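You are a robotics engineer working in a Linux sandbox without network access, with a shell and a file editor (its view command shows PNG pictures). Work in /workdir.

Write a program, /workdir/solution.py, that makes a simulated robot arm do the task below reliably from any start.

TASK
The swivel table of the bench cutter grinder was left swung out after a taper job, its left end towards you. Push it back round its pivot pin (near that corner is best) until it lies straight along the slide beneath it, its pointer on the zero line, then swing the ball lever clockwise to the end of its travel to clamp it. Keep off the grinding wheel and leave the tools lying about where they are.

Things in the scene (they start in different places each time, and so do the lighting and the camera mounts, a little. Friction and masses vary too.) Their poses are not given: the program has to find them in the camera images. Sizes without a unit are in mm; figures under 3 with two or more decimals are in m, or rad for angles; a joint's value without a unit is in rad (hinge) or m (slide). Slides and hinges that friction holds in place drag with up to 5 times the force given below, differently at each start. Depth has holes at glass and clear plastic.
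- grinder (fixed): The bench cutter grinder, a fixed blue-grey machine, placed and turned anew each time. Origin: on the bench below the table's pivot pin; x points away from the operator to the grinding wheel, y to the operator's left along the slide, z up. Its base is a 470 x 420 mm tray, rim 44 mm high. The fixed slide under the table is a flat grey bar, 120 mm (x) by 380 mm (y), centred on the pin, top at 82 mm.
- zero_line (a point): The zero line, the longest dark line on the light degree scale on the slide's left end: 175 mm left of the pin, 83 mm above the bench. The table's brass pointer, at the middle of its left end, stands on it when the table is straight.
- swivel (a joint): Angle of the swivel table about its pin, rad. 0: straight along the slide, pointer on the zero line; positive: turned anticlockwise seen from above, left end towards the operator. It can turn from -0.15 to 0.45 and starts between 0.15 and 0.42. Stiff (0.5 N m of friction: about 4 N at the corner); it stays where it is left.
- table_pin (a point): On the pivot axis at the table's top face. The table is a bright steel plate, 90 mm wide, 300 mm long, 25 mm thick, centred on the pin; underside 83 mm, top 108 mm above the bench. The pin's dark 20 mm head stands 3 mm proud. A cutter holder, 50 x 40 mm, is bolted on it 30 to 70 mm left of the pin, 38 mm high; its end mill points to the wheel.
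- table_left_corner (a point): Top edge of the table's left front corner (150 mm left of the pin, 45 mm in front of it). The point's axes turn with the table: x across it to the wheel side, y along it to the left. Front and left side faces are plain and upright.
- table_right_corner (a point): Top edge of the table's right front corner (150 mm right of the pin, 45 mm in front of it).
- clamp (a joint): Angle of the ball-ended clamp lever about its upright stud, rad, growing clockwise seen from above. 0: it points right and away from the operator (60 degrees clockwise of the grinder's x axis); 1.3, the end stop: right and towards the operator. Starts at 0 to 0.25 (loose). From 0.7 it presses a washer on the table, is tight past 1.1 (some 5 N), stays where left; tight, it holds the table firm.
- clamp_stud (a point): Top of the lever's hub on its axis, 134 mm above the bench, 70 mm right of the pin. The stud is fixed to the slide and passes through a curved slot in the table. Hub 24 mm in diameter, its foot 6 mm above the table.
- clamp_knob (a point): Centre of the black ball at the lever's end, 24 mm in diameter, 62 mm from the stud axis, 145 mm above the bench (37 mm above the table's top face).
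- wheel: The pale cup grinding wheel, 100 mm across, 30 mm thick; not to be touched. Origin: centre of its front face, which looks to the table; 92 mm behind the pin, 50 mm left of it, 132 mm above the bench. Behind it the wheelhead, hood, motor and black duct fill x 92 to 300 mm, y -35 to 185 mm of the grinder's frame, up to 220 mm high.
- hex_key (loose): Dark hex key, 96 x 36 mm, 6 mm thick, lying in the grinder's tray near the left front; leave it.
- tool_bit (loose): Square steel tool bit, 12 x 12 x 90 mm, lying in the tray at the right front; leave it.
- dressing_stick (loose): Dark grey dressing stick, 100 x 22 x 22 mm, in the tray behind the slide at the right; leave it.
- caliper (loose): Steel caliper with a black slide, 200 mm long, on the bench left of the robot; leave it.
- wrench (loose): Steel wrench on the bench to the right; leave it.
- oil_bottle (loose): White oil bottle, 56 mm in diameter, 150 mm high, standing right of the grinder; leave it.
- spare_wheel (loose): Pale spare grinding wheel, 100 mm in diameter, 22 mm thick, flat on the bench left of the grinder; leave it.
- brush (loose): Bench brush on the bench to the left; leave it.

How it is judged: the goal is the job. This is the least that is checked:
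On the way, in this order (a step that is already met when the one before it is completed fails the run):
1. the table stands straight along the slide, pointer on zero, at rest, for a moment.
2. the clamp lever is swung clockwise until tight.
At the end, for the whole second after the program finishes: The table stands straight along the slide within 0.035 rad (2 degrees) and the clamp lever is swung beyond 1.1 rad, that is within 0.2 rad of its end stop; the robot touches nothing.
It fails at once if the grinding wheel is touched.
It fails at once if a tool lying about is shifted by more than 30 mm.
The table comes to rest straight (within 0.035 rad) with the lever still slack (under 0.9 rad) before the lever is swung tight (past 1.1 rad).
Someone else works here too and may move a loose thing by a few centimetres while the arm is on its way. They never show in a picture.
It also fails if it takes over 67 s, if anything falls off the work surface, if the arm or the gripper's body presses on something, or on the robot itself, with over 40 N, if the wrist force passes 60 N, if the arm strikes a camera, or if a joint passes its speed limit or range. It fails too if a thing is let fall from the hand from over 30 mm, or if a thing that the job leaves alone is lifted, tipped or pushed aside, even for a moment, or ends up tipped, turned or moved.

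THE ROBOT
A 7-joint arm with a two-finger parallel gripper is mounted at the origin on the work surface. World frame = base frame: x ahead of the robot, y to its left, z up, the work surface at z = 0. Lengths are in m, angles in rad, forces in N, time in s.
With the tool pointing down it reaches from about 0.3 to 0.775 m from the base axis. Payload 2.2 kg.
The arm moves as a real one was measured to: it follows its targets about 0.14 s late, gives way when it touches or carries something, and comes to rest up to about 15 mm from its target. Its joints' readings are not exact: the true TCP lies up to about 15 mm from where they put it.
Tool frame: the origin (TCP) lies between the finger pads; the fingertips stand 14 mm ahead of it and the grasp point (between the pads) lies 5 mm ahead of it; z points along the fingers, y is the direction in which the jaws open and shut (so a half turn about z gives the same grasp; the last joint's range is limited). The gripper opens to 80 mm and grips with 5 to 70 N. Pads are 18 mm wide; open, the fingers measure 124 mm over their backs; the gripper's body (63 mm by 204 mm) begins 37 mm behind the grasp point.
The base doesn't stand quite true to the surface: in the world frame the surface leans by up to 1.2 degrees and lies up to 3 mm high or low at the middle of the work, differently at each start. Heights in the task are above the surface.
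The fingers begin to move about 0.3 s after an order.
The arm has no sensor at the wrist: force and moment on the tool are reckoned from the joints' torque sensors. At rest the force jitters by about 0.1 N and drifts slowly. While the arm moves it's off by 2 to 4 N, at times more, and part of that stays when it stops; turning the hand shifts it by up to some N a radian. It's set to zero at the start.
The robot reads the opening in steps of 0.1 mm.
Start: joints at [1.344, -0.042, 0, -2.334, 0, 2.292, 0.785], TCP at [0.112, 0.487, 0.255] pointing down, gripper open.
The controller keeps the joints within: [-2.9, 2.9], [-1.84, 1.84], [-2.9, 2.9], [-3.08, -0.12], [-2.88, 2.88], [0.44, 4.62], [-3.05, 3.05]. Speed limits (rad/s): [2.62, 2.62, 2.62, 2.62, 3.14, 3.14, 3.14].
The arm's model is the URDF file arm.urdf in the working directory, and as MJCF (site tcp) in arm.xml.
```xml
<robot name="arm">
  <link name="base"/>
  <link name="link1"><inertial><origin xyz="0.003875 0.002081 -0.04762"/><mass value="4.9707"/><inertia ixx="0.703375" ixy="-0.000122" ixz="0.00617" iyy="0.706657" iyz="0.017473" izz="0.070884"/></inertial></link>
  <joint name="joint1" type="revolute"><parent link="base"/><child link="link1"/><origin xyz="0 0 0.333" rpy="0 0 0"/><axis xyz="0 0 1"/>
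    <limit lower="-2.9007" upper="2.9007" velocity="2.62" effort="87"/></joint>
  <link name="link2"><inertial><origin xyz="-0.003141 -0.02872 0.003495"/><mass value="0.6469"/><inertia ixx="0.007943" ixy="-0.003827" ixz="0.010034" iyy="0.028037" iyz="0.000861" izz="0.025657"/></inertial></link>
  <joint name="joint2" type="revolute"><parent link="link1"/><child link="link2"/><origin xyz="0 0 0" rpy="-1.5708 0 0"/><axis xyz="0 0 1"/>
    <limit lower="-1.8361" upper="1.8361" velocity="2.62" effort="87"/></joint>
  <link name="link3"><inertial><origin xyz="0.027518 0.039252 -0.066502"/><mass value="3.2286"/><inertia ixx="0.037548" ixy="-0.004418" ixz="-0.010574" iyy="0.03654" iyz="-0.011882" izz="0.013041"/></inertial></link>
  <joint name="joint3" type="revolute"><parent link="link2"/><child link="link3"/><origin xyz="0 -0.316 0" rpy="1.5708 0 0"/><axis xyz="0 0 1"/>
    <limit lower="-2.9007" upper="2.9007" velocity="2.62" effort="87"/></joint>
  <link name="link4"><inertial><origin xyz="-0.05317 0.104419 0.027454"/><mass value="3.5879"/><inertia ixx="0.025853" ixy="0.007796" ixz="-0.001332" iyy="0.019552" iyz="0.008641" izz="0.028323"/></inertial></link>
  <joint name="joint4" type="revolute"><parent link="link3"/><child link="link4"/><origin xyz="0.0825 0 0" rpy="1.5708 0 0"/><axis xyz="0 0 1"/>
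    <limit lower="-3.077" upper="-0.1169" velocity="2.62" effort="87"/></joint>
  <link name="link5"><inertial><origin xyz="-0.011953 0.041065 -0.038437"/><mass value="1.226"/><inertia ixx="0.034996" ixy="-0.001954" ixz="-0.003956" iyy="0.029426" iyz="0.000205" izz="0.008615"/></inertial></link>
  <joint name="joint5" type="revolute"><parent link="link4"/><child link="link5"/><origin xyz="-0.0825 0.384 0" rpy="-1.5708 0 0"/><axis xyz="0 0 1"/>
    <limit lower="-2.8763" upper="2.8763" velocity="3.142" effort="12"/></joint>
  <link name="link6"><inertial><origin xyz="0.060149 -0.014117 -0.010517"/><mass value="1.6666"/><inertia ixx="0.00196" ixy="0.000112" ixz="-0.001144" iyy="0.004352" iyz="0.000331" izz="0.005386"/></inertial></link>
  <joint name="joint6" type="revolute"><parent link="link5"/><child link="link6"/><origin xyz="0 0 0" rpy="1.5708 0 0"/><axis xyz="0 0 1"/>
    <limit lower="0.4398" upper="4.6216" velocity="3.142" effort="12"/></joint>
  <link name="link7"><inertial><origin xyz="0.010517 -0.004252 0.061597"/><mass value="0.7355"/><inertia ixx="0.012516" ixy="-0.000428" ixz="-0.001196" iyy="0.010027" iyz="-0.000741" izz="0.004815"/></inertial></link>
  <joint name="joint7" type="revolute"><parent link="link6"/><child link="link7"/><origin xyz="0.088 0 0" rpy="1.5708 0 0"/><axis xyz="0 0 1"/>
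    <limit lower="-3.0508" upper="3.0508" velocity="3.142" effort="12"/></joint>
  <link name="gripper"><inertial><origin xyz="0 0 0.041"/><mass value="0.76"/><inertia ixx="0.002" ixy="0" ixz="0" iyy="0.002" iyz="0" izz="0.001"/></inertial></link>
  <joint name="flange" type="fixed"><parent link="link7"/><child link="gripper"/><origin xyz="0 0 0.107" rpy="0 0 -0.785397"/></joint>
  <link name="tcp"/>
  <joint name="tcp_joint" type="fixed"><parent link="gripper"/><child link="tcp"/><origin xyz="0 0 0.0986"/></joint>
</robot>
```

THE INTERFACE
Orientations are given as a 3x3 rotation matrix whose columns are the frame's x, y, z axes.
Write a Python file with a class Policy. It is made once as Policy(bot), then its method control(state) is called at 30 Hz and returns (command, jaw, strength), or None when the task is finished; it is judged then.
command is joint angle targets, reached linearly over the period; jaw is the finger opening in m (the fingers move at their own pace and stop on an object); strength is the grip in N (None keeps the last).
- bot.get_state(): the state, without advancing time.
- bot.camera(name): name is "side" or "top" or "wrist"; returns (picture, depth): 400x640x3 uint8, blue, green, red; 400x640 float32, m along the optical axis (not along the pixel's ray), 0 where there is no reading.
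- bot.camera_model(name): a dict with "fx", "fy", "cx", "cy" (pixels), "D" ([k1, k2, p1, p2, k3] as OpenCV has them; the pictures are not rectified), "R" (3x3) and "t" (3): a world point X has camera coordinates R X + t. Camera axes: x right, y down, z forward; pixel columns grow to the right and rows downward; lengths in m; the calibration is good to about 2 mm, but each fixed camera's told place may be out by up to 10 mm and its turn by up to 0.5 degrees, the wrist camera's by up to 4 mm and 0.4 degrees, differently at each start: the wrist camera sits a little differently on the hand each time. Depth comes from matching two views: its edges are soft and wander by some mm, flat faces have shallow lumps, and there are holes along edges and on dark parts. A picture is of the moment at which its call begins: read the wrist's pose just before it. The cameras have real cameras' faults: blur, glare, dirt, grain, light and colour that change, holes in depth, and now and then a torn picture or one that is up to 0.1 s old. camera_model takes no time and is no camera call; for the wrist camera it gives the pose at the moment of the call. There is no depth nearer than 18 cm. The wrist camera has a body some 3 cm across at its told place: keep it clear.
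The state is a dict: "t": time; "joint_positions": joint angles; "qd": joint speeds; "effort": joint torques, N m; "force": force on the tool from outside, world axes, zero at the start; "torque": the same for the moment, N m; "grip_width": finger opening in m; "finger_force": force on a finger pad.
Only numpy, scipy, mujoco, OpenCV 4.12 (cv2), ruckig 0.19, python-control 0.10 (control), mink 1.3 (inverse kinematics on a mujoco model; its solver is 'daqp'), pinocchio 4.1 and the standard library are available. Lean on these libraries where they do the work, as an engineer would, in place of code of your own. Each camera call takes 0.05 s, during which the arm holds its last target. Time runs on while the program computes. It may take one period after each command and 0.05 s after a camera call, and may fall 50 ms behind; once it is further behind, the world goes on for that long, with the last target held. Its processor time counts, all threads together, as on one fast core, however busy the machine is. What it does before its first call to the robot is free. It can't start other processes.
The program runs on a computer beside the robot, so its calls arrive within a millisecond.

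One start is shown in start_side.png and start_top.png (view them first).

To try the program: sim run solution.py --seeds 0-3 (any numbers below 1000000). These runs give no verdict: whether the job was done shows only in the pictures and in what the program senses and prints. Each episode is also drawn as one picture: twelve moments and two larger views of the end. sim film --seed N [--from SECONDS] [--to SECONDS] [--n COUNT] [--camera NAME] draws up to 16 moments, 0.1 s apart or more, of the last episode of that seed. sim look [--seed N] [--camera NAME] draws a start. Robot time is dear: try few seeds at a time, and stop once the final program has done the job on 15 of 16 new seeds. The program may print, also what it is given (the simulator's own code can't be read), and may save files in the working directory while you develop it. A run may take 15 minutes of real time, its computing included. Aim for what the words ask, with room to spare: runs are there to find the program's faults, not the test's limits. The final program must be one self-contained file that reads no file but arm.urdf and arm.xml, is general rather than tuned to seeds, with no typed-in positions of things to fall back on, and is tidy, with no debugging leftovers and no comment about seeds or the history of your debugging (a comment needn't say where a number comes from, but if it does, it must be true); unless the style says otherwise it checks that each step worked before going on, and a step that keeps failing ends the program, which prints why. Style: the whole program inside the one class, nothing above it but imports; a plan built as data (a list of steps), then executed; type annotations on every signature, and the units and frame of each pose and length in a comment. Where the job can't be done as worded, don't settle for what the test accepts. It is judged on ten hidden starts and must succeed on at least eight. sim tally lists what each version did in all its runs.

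```bash
cd /workdir; ls -la; cat arm.xml; sim --help; nproc
```

View /workdir/start_side.png

View /workdir/start_top.png

```text
total 776
drwxr-xr-x  3 agent agent   4096 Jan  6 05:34 .
drwxr-xr-x 23 root  root    4096 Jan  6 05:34 ..
-rw-r--r--  1 agent agent   3568 Jan  1  1970 arm.urdf
-rw-r--r--  1 agent agent   2534 Jan  1  1970 arm.xml
drwxr-xr-x  2 agent agent   4096 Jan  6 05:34 pics
-rw-r--r--  1 agent agent 282765 Jan  1  1970 start_side.png
-rw-r--r--  1 agent agent 483837 Jan  1  1970 start_top.png
<mujoco model="arm">
  <compiler angle="radian" eulerseq="XYZ"/>
  <worldbody>
    <body name="link1" pos="0 0 0.333" euler="0 0 0">
      <joint name="joint1" axis="0 0 1" range="-2.9007 2.9007" armature="0.258"/>
      <inertial pos="0.003875 0.002081 -0.04762" mass="4.9707" fullinertia="0.703375 0.706657 0.070884 -0.000122 0.00617 0.017473"/>
      <body name="link2" pos="0 0 0" euler="-1.5708 0 0">
        <joint name="joint2" axis="0 0 1" range="-1.8361 1.8361" armature="0.307"/>
        <inertial pos="-0.003141 -0.02872 0.003495" mass="0.6469" fullinertia="0.007943 0.028037 0.025657 -0.003827 0.010034 0.000861"/>
        <body name="link3" pos="0 -0.316 0" euler="1.5708 0 0">
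          <joint name="joint3" axis="0 0 1" range="-2.9007 2.9007" armature="0.185"/>
          <inertial pos="0.027518 0.039252 -0.066502" mass="3.2286" fullinertia="0.037548 0.03654 0.013041 -0.004418 -0.010574 -0.011882"/>
          <body name="link4" pos="0.0825 0 0" euler="1.5708 0 0">
            <joint name="joint4" axis="0 0 1" range="-3.077 -0.1169" armature="0.19"/>
            <inertial pos="-0.05317 0.104419 0.027454" mass="3.5879" fullinertia="0.025853 0.019552 0.028323 0.007796 -0.001332 0.008641"/>
            <body name="link5" pos="-0.0825 0.384 0" euler="-1.5708 0 0">
              <joint name="joint5" axis="0 0 1" range="-2.8763 2.8763" armature="0.03"/>
              <inertial pos="-0.011953 0.041065 -0.038437" mass="1.226" fullinertia="0.034996 0.029426 0.008615 -0.001954 -0.003956 0.000205"/>
              <body name="link6" pos="0 0 0" euler="1.5708 0 0">
                <joint name="joint6" axis="0 0 1" range="0.4398 4.6216" armature="0.056"/>
                <inertial pos="0.060149 -0.014117 -0.010517" mass="1.6666" fullinertia="0.00196 0.004352 0.005386 0.000112 -0.001144 0.000331"/>
                <body name="link7" pos="0.088 0 0" euler="1.5708 0 0">
                  <joint name="joint7" axis="0 0 1" range="-3.0508 3.0508" armature="0.037"/>
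                  <inertial pos="0.010517 -0.004252 0.061597" mass="0.7355" fullinertia="0.012516 0.010027 0.004815 -0.000428 -0.001196 -0.000741"/>
                  <body name="gripper" pos="0 0 0.107" euler="0 0 -0.785397">
                    <inertial pos="0 0 0.041" mass="0.76" diaginertia="0.002 0.002 0.001"/>
                    <site name="tcp" pos="0 0 0.0986"/>
                  </body>
                </body>
              </body>
            </body>
          </body>
        </body>
      </body>
    </body>
  </worldbody>
</mujoco>usage: sim [-h] {run,look,film,tally} ...

positional arguments:
  {run,look,film,tally}

options:
  -h, --help            show this help message and exit
4
```

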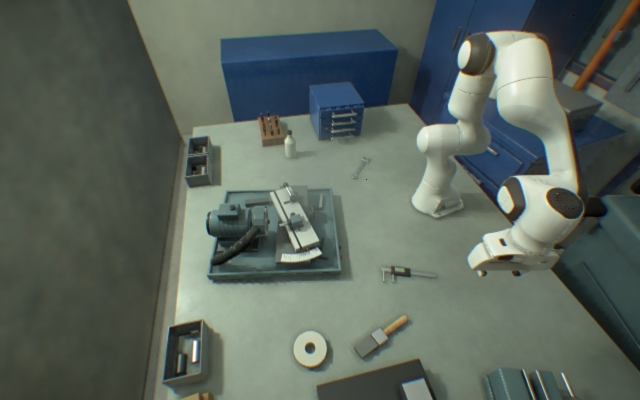

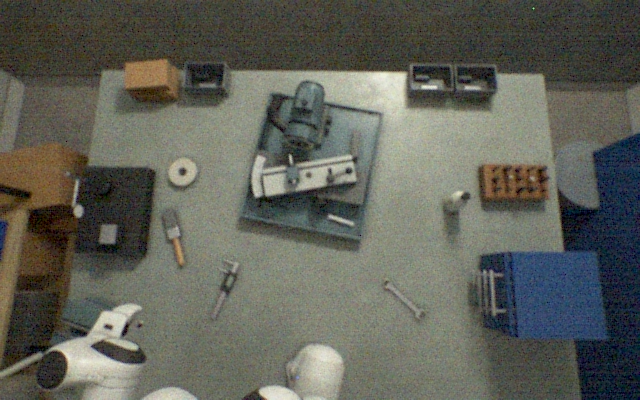

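```bash
cd /workdir; for c in run look film tally; do sim $c --help; done; ls pics; python -c "import matplotlib; print(matplotlib.__version__)"; sim tally
```

```text
usage: sim run [-h] [--seeds SEEDS] [--film] program

positional arguments:
  program

options:
  -h, --help     show this help message and exit
  --seeds SEEDS
  --film
usage: sim look [-h] [--seed SEED] [--camera CAMERA]

options:
  -h, --help       show this help message and exit
  --seed SEED
  --camera CAMERA
usage: sim film [-h] [--seed SEED] [--from START] [--to STOP] [--n N]
                [--camera CAMERA]

options:
  -h, --help       show this help message and exit
  --seed SEED
  --from START
  --to STOP
  --n N
  --camera CAMERA
usage: sim tally [-h] [program]

positional arguments:
  program

options:
  -h, --help  show this help message and exit
3.11.2
no runs yet
```

```bash
cd /workdir; mkdir -p dev data; cat > dev/collect.py <<'E'
import numpy as np, mujoco, pickle, time, os
class Policy:
    def __init__(s,bot):
        s.bot=bot; s.m=mujoco.MjModel.from_xml_path('arm.xml'); s.d=mujoco.MjData(s.m); s.g=s.run(); s.rec=[]
    def fk(s,q):
        s.d.qpos[:]=q; mujoco.mj_kinematics(s.m,s.d); mujoco.mj_comPos(s.m,s.d)
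        return s.d.site_xpos[0].copy(), s.d.site_xmat[0].reshape(3,3).copy()
    def ik(s,p,R,q):
        from scipy.spatial.transform import Rotation as Ro
        q=q.copy()
        for i in range(100):
            p0,R0=s.fk(q); e=np.r_[p-p0,Ro.from_matrix(R@R0.T).as_rotvec()]
            J=np.zeros((6,7)); mujoco.mj_jacSite(s.m,s.d,J[:3],J[3:],0); J[:,2]=0
            dq=J.T@np.linalg.solve(J@J.T+1e-4*np.eye(6),e); q+=dq*min(1,.2/np.abs(dq).max())
            if np.abs(e).max()<1e-5: break
        return q
    def snap(s,n):
        st=s.bot.get_state(); cm=s.bot.camera_model(n); im,d=s.bot.camera(n)
        s.rec.append(dict(n=n,cm=cm,im=im,d=d,st=st,tcp=s.fk(st['joint_positions'])))
    def run(s):
        q=np.array(s.st['joint_positions'])
        for n in ['top','top','side','side','wrist']: s.snap(n)
        p,R=s.fk(q); cm=s.rec[-1]['cm']; Rc=np.array(cm['R']); c=-Rc.T@cm['t']
        print(R,'cam in tool',R.T@(c-p),R.T@Rc.T)
        for r in s.rec[::2]: print(r['n'],r['cm'], -np.array(r['cm']['R']).T@r['cm']['t'])
        for p in [(.45,0,.40),(.45,0,.30),(.45,.1,.26),(.45,-.1,.26)]:
            q1=s.ik(np.array(p),np.diag([1.,-1,-1]),q); N=int(30*max(1.2,np.abs(q1-q).max()*1.8))
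            for i in range(N+20):
                u=min(1,(i+1)/N); yield q+(q1-q)*u**3*(10-15*u+6*u*u),0.0,None
            q=q1; s.snap('wrist'); s.snap('wrist'); print(p,s.rec[-1]['tcp'][0],s.st['force'])
        s.snap('top'); s.snap('side')
        pickle.dump(s.rec,open('data/c_%d.pkl'%(abs(s.rec[0]['cm']['t'][0])*1e6),'wb'))
    def control(s,st):
        s.st=st; return next(s.g,None)
E
sim run dev/collect.py --seeds 0-2; ls data pics
```

```text
seed 0: ran (10.72 s)
  peaks (forces smoothed over 0.04 s; joint_speed as a share of its limit): {'wrist_N': 1.5, 'joint_speed': 0.4}
  printed:
    [[ 2.24866952e-01  9.74389457e-01 -1.98799726e-04]
     [ 9.74389085e-01 -2.24867040e-01 -8.51085243e-04]
     [-8.73991994e-04 -2.32733895e-06 -9.99999618e-01]] cam in tool [ 0.06672634  0.00678075 -0.08027209] [[-2.91864841e-05 -9.49933724e-01 -3.12451468e-01]
     [ 9.99999999e-01 -1.94488234e-05 -3.42817750e-05]
     [ 2.64886008e-05 -3.12451468e-01  9.49933724e-01]]
    top {'fx': 360.09444444444443, 'fy': 359.6388888888889, 'cx': 323.3777777777778, 'cy': 199.73888888888888, 'D': array([-0.0562 ,  0.06441,  0.0006 ,  0.00081, -0.02084]), 'R': array([[-0.01013498, -0.99990172, -0.00968649],
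           [-0.9816464 ,  0.01179391, -0.19034507],
           [ 0.1904406 ,  0.00757956, -0.98166946]]), 't': array([-0.01996773,  0.53718807,  1.15219037])} [ 0.30770254 -0.03503441  1.23312778]
    side {'fx': 291.0111111111112, 'fy': 291.0111111111112, 'cx': 317.72777777777776, 'cy': 204.23333333333332, 'D': array([0., 0., 0., 0., 0.]), 'R': array([[-0.98071787,  0.19423697,  0.02155149],
           [ 0.1252285 ,  0.70926152, -0.69373332],
           [-0.1500343 , -0.6776578 , -0.71990945]]), 't': array([0.51565805, 0.02522286, 1.27925659])} [0.69448881 0.74884874 0.92733365]
    wrist {'fx': 357.35555555555555, 'fy': 359.7666666666667, 'cx': 319.5, 'cy': 199.5, 'D': array([-0.06538,  0.06   ,  0.     ,  0.     ,  0.     ]), 'R': array([[ 9.74382888e-01, -2.24895502e-01, -2.87904209e-05],
           [-2.13565537e-01, -9.25334756e-01,  3.13281584e-01],
           [-7.04822597e-02, -3.05250066e-01, -9.49660281e-01]]), 't': array([-0.00674288,  0.43304518,  0.49535215])} [0.13396721 0.55040158 0.33475099]
    (0.45, 0, 0.4) [ 0.45484216 -0.0005377   0.39092353] [ 5.99743769 -5.98245377 -1.32535251]
    (0.45, 0, 0.3) [ 4.49383591e-01 -2.95149026e-04  2.98698035e-01] [ 4.22083813 -6.26837414 -0.44143287]
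    (0.45, 0.1, 0.26) [0.4492915  0.09727998 0.25994927] [ 4.40080522 -5.41712738 -0.36016597]
    (0.45, -0.1, 0.26) [ 0.44880733 -0.10057118  0.26005338] [ 5.15570466 -5.77282588 -0.83723918]
seed 1: ran (10.72 s)
  peaks (forces smoothed over 0.04 s; joint_speed as a share of its limit): {'wrist_N': 1.49, 'joint_speed': 0.4}
  printed:
    [[ 2.24854103e-01  9.74392422e-01 -2.00407043e-04]
     [ 9.74392055e-01 -2.24854193e-01 -8.46103194e-04]
     [-8.69498904e-04 -5.02525497e-06 -9.99999622e-01]] cam in tool [ 0.06672558  0.00678648 -0.08027898] [[-4.26763526e-05 -9.49931721e-01 -3.12457554e-01]
     [ 9.99999999e-01 -3.30779257e-05 -3.60195536e-05]
     [ 2.38806688e-05 -3.12457555e-01  9.49931722e-01]]
    top {'fx': 360.09444444444443, 'fy': 359.6388888888889, 'cx': 323.3777777777778, 'cy': 199.73888888888888, 'D': array([-0.0562 ,  0.06441,  0.0006 ,  0.00081, -0.02084]), 'R': array([[-0.04175473, -0.99907772, -0.0100122 ],
           [-0.98223929,  0.04288158, -0.18266675],
           [ 0.18292762,  0.00220718, -0.98312391]]), 't': array([0.01744582, 0.52913551, 1.17495158])} [ 0.30553504 -0.00785377  1.25195312]
    side {'fx': 291.0111111111112, 'fy': 291.0111111111112, 'cx': 317.72777777777776, 'cy': 204.23333333333332, 'D': array([0., 0., 0., 0., 0.]), 'R': array([[-0.97307993,  0.23045784,  0.00215218],
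           [ 0.16271386,  0.69359273, -0.70175018],
           [-0.16321656, -0.68250883, -0.71241985]]), 't': array([ 0.5097626 , -0.00175743,  1.30447642])} [0.70923787 0.77405683 0.92700452]
    wrist {'fx': 357.35555555555555, 'fy': 359.7666666666667, 'cx': 319.5, 'cy': 199.5, 'D': array([-0.06538,  0.06   ,  0.     ,  0.     ,  0.     ]), 'R': array([[ 9.74382820e-01, -2.24895796e-01, -2.88688077e-05],
           [-2.13565658e-01, -9.25334113e-01,  3.13283402e-01],
           [-7.04828333e-02, -3.05251799e-01, -9.49659681e-01]]), 't': array([-0.00674941,  0.43304191,  0.49535268])} [0.13397325 0.55039784 0.33475143]
    (0.45, 0, 0.4) [ 0.45484163 -0.00053293  0.39093803] [-5.98995585  2.34983342 -1.03301476]
    (0.45, 0, 0.3) [ 4.49384229e-01 -2.86818650e-04  2.98694166e-01] [-5.80357564  0.67276136  0.07611901]
    (0.45, 0.1, 0.26) [0.44929585 0.09726934 0.25996301] [-3.82214938  1.49858601  0.19987456]
    (0.45, -0.1, 0.26) [ 0.44880929 -0.10057119  0.26004783] [-5.95006965  1.62604267  0.43310817]
seed 2: ran (10.72 s)
  peaks (forces smoothed over 0.04 s; joint_speed as a share of its limit): {'wrist_N': 1.49, 'joint_speed': 0.4}
  printed:
    [[ 2.24835227e-01  9.74396780e-01 -1.88167944e-04]
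     [ 9.74396428e-01 -2.24835306e-01 -8.28751861e-04]
     [-8.49839942e-04  2.98244052e-06 -9.99999639e-01]] cam in tool [ 0.06672381  0.00680573 -0.08027484] [[-6.20905418e-05 -9.49926614e-01 -3.12473077e-01]
     [ 9.99999998e-01 -4.90302394e-05 -4.96535974e-05]
     [ 3.18466439e-05 -3.12473079e-01  9.49926615e-01]]
    top {'fx': 360.09444444444443, 'fy': 359.6388888888889, 'cx': 323.3777777777778, 'cy': 199.73888888888888, 'D': array([-0.0562 ,  0.06441,  0.0006 ,  0.00081, -0.02084]), 'R': array([[ 0.01362934, -0.99982078,  0.01313973],
           [-0.97975463, -0.01597848, -0.1995634 ],
           [ 0.19973758, -0.0101538 , -0.97979681]]), 't': array([-0.03217177,  0.54001871,  1.17248387])} [ 0.29533522 -0.01163216  1.25698666]
    side {'fx': 291.0111111111112, 'fy': 291.0111111111112, 'cx': 317.72777777777776, 'cy': 204.23333333333332, 'D': array([0., 0., 0., 0., 0.]), 'R': array([[-9.83889494e-01,  1.78777544e-01, -2.31464401e-04],
           [ 1.30903158e-01,  7.19533219e-01, -6.82009025e-01],
           [-1.21761352e-01, -6.71051814e-01, -7.31343720e-01]]), 't': array([0.54003655, 0.01647855, 1.30322446])} [0.68786156 0.76612787 0.96446854]
    wrist {'fx': 357.35555555555555, 'fy': 359.7666666666667, 'cx': 319.5, 'cy': 199.5, 'D': array([-0.06538,  0.06   ,  0.     ,  0.     ,  0.     ]), 'R': array([[ 9.74382812e-01, -2.24895833e-01, -2.88114249e-05],
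           [-2.13565944e-01, -9.25335113e-01,  3.13280252e-01],
           [-7.04820833e-02, -3.05248739e-01, -9.49660720e-01]]), 't': array([-0.0067583 ,  0.43304694,  0.49535448])} [0.13398286 0.55039996 0.33475344]
    (0.45, 0, 0.4) [ 0.45484203 -0.00053215  0.39092628] [-1.32436684 -1.51908538 -0.67805208]
    (0.45, 0, 0.3) [ 4.49385472e-01 -2.93666944e-04  2.98705264e-01] [-0.15479231 -0.82926145  1.89272651]
    (0.45, 0.1, 0.26) [0.44929021 0.09727757 0.25994822] [-2.83741144 -2.07372595 -0.34816956]
    (0.45, -0.1, 0.26) [ 0.4488055  -0.10057362  0.26004431] [-1.43924642 -2.40960479 -0.9106774 ]
seed 0 drawn, picture: /workdir/pics/film_3_0.png
seed 1 drawn, picture: /workdir/pics/film_3_1.png
seed 2 drawn, picture: /workdir/pics/film_3_2.png
3 run
data:
c_17445.pkl
c_19967.pkl
c_32171.pkl

pics:
film_3_0.png
film_3_1.png
film_3_2.png
```

```bash
cd /workdir; cat > dev/show.py <<'E'
import pickle,sys,cv2,numpy as np
r=pickle.load(open(sys.argv[1],'rb')); rows=[]
def cloud(x):
    cm=x['cm'];K=np.array([[cm['fx'],0,cm['cx']],[0,cm['fy'],cm['cy']],[0,0,1]])
    u,v=np.meshgrid(np.arange(640.),np.arange(400.));n=cv2.undistortPoints(np.stack([u,v],-1).reshape(-1,1,2),K,cm['D']).reshape(400,640,2)
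    return (np.dstack([n,np.ones((400,640))])*x['d'][...,None]-cm['t'])@cm['R']
for i in map(int,sys.argv[2:]):
    x=r[i];P=cloud(x);h=cv2.applyColorMap(np.clip(P[...,2]/.2*255,0,255).astype('uint8'),cv2.COLORMAP_TURBO);h[x['d']==0]=0
    rows.append(np.hstack([x['im'],h]))
cv2.imwrite('pics/v.png',np.vstack(rows))
E
python dev/show.py data/c_19967.pkl 0 5 7 9
```

View /workdir/pics/v.png

View /workdir/pics/film_3_1.png

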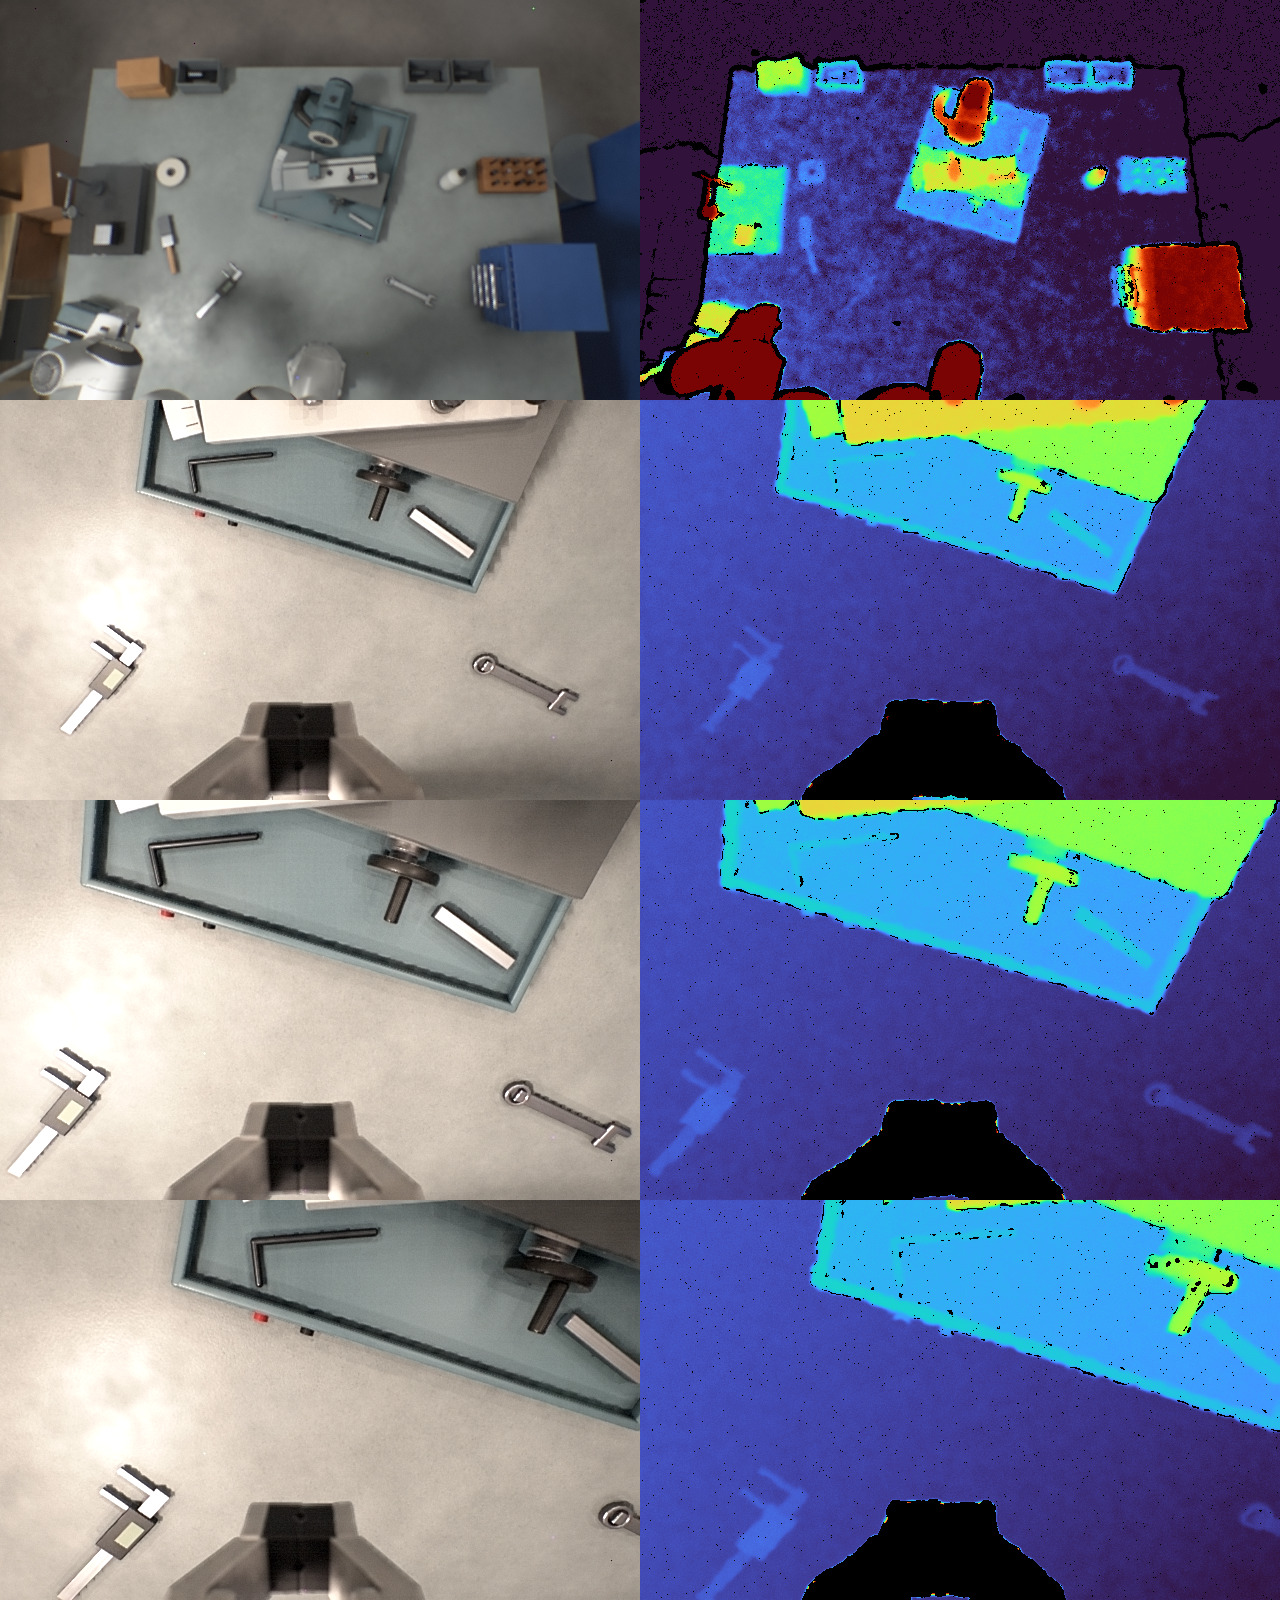

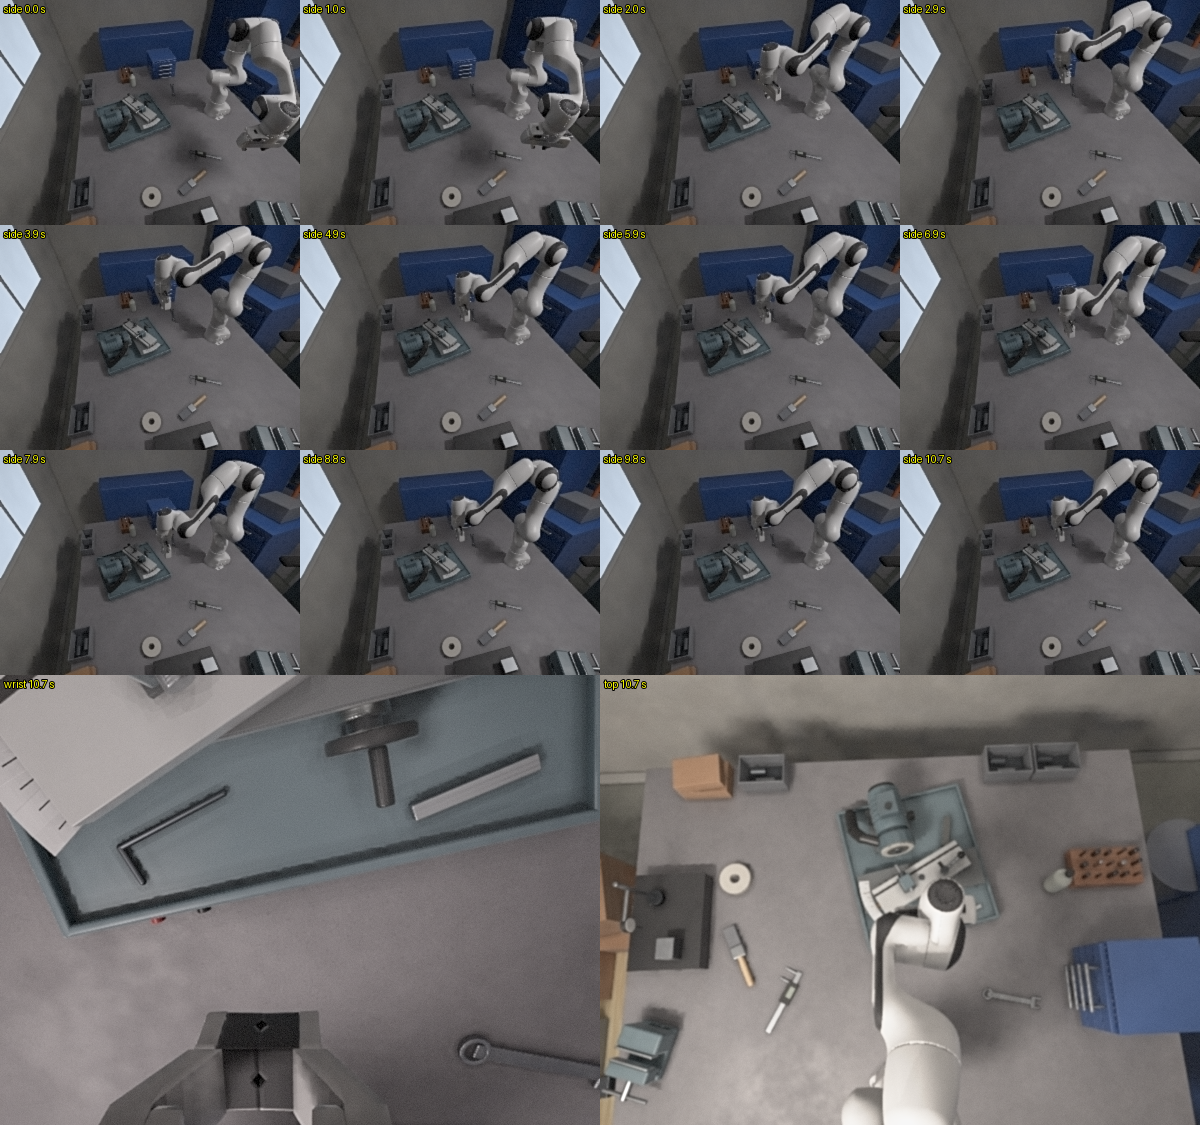

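```bash
cd /workdir; cat > dev/ortho.py <<'E'
import pickle,sys,cv2,numpy as np,glob
import matplotlib; matplotlib.use('Agg'); import matplotlib.pyplot as plt
def cloud(x):
    cm=x['cm'];K=np.array([[cm['fx'],0,cm['cx']],[0,cm['fy'],cm['cy']],[0,0,1]])
    u,v=np.meshgrid(np.arange(640.),np.arange(400.));n=cv2.undistortPoints(np.stack([u,v],-1).reshape(-1,1,2),K,cm['D']).reshape(400,640,2)
    return ((np.dstack([n,np.ones((400,640))])*x['d'][...,None]-cm['t'])@cm['R'])[x['d']>0]
f,ax=plt.subplots(1,3,figsize=(18,7))
for a,fn in zip(ax,glob.glob('data/c_*')):
    P=cloud(pickle.load(open(fn,'rb'))[0]);P=P[(P[:,0]>.25)&(P[:,0]<1.05)&(abs(P[:,1])<.5)]
    A=np.c_[P[:,:2],np.ones(len(P))];c=np.zeros(3)
    for tol in(.025,.012,.008,.006):
        k=abs(P[:,2]-A@c)<tol;c=np.linalg.lstsq(A[k],P[k,2])[0]
    print(c);s=a.scatter(P[:,0],P[:,1],c=P[:,2]-A@c,s=4,vmin=0,vmax=.22,cmap='turbo');a.set_aspect(1);a.grid()
plt.colorbar(s);plt.tight_layout();plt.savefig('pics/v.png')
E
python dev/ortho.py
```

View /workdir/pics/v.png

```text
[-0.00133337  0.01319044  0.00640392]
[-0.01906343  0.00627009  0.00431557]
[ 0.0061461   0.01426996 -0.00114453]
```

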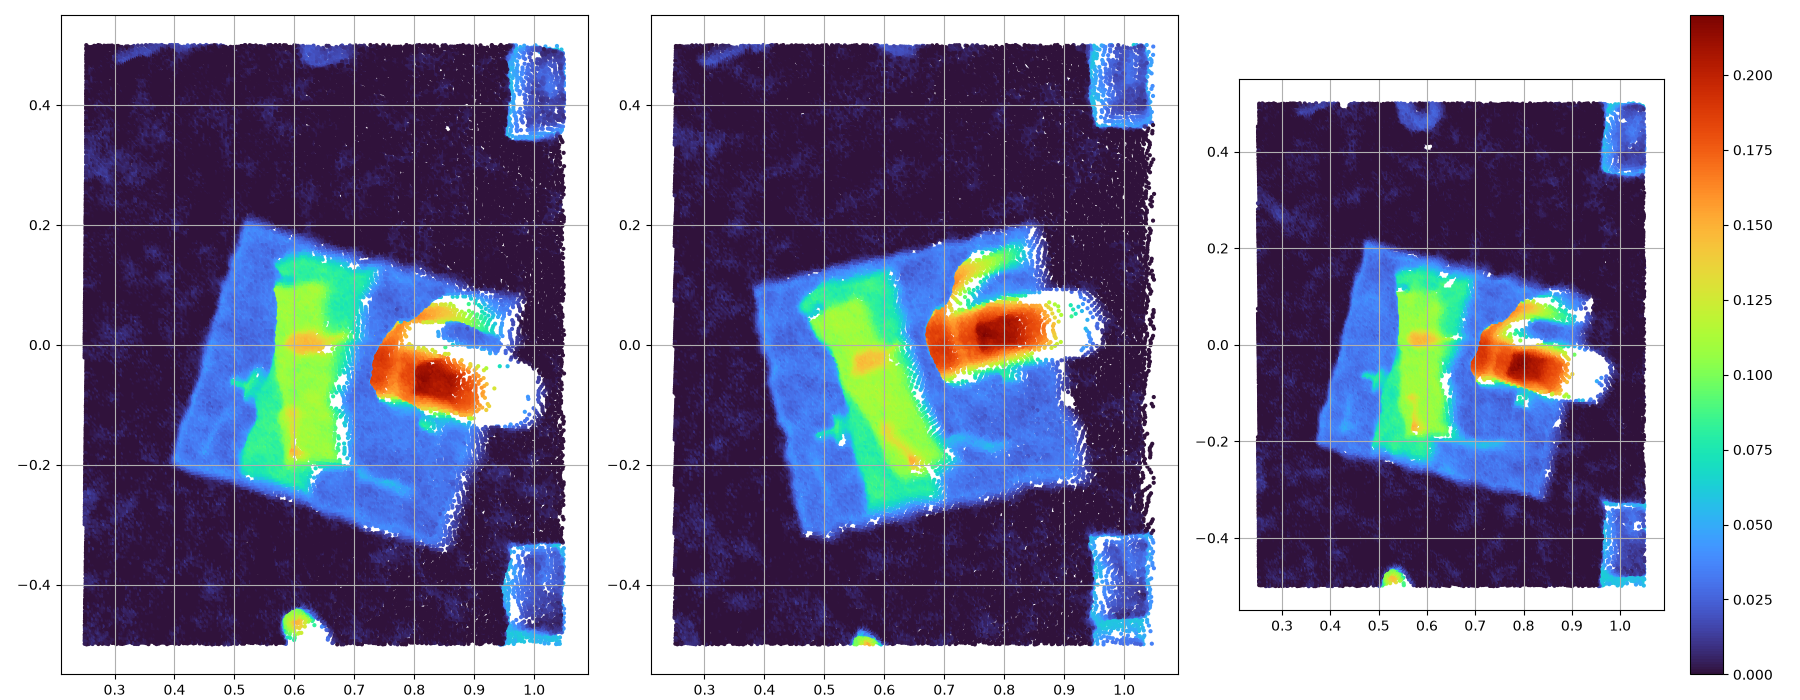

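```bash
cd /workdir; python - <<'E'
s=open('dev/collect.py').read()
a=s.index("    def run(s):"); b=s.index("    def control")
s=s[:a]+'''    def coarse(s,x):
        import cv2
        cm=x['cm'];K=np.array([[cm['fx'],0,cm['cx']],[0,cm['fy'],cm['cy']],[0,0,1]])
        u,v=np.meshgrid(np.arange(640.),np.arange(400.));n=cv2.undistortPoints(np.stack([u,v],-1).reshape(-1,1,2),K,cm['D']).reshape(400,640,2)
        P=((np.dstack([n,np.ones((400,640))])*x['d'][...,None]-cm['t'])@cm['R'])[x['d']>0]
        P=P[(P[:,0]>.2)&(P[:,0]<1.1)&(abs(P[:,1])<.6)&(P[:,2]>-.04)&(P[:,2]<.27)]
        A=np.c_[P[:,:2],np.ones(len(P))];c=np.zeros(3)
        for tol in(.025,.012,.008,.006):
            k=abs(P[:,2]-A@c)<tol;c=np.linalg.lstsq(A[k],P[k,2])[0]
        h=P[:,2]-A@c; ij=((P[:,:2]-[.2,-.6])/.006).astype(int); H=np.zeros((151,201),'f4'); np.maximum.at(H,(ij[:,0],ij[:,1]),h)
        g=np.arange(-40,41)*.006;X,Y=np.meshgrid(g,g,indexing='ij');best=[]
        for yaw in np.arange(-.9,.91,.03):
            x=X*np.cos(yaw)+Y*np.sin(yaw);y=-X*np.sin(yaw)+Y*np.cos(yaw);T=np.zeros_like(X,'f4')
            T[(x>-.17)&(abs(y)<.21)]=.035;T[(abs(x)<.06)&(abs(y)<.19)]=.082
            T[(abs(x*.96+y*.28)<.045)&(abs(-x*.28+y*.96)<.15)]=.108;T[(x>.092)&(abs(y-.05)<.055)]=.19
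            r=cv2.matchTemplate(H,T,cv2.TM_CCOEFF_NORMED);i=np.unravel_index(r.argmax(),r.shape);best.append((r.max(),yaw,*((np.array(i)+40.5)*.006+[.2,-.6])))
        print(max(best));return max(best)[1:]
    def run(s):
        from scipy.spatial.transform import Rotation as Ro
        q=np.array(s.st['joint_positions'])
        s.snap('top'); yaw,x,y=s.coarse(s.rec[0]); G=Ro.from_euler('z',yaw).as_matrix()
        for p,tilt in [((-.06,0,.33),.317),((-.06,0,.27),.317),((-.02,0,.29),0)]:
            q1=s.ik(G@p+[x,y,0],G@Ro.from_euler('y',-tilt).as_matrix()@np.diag([1.,-1,-1]),q); N=int(30*max(1.,np.abs(q1-q).max()*1.8))
            for i in range(N+20):
                u=min(1,(i+1)/N); yield q+(q1-q)*u**3*(10-15*u+6*u*u),0.0,None
            q=q1; s.snap('wrist'); s.snap('wrist')
        pickle.dump(s.rec,open('data/d_%d.pkl'%(abs(s.rec[0]['cm']['t'][0])*1e6),'wb'))
'''+s[b:]
open('dev/collect2.py','w').write(s)
E
sim run dev/collect2.py --seeds 3-6; python - <<'E'
import glob,subprocess,cv2,numpy as np
o=[]
for f in sorted(glob.glob('data/d_*')):
    subprocess.run(['python','dev/show.py',f,'3']);o.append(cv2.imread('pics/v.png'));print(f)
cv2.imwrite('pics/v.png',np.vstack(o))
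E
```

View /workdir/pics/v.png

```text
seed 3: ran (8.36 s, 0.07 s of it while the program computed)
  peaks (forces smoothed over 0.04 s; joint_speed as a share of its limit): {'wrist_N': 1.05, 'joint_speed': 0.4}
  printed:
    (np.float32(0.8832161), np.float64(7.771561172376096e-16), np.float64(0.551), np.float64(-0.05699999999999994))
seed 4: ran (8.07 s, 0.09 s of it while the program computed)
  peaks (forces smoothed over 0.04 s; joint_speed as a share of its limit): {'wrist_N': 1.15, 'joint_speed': 0.41}
  printed:
    (np.float32(0.8778275), np.float64(-0.23999999999999944), np.float64(0.629), np.float64(-0.0030000000000000027))
seed 5: ran (7.85 s, 0.07 s of it while the program computed)
  peaks (forces smoothed over 0.04 s; joint_speed as a share of its limit): {'wrist_N': 1.28, 'joint_speed': 0.41}
  printed:
    (np.float32(0.8801747), np.float64(-0.17999999999999938), np.float64(0.623), np.float64(0.06300000000000006))
seed 6: ran (8.27 s, 0.09 s of it while the program computed)
  peaks (forces smoothed over 0.04 s; joint_speed as a share of its limit): {'wrist_N': 1.03, 'joint_speed': 0.4}
  printed:
    (np.float32(0.8793063), np.float64(-0.059999999999999276), np.float64(0.593), np.float64(-0.038999999999999924))
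seed 3 drawn, picture: /workdir/pics/film_7_3.png
seed 4 drawn, picture: /workdir/pics/film_7_4.png
seed 5 drawn, picture: /workdir/pics/film_7_5.png
seed 6 drawn, picture: /workdir/pics/film_7_6.png
4 run
data/d_12860.pkl
data/d_13556.pkl
data/d_35377.pkl
data/d_52282.pkl
```

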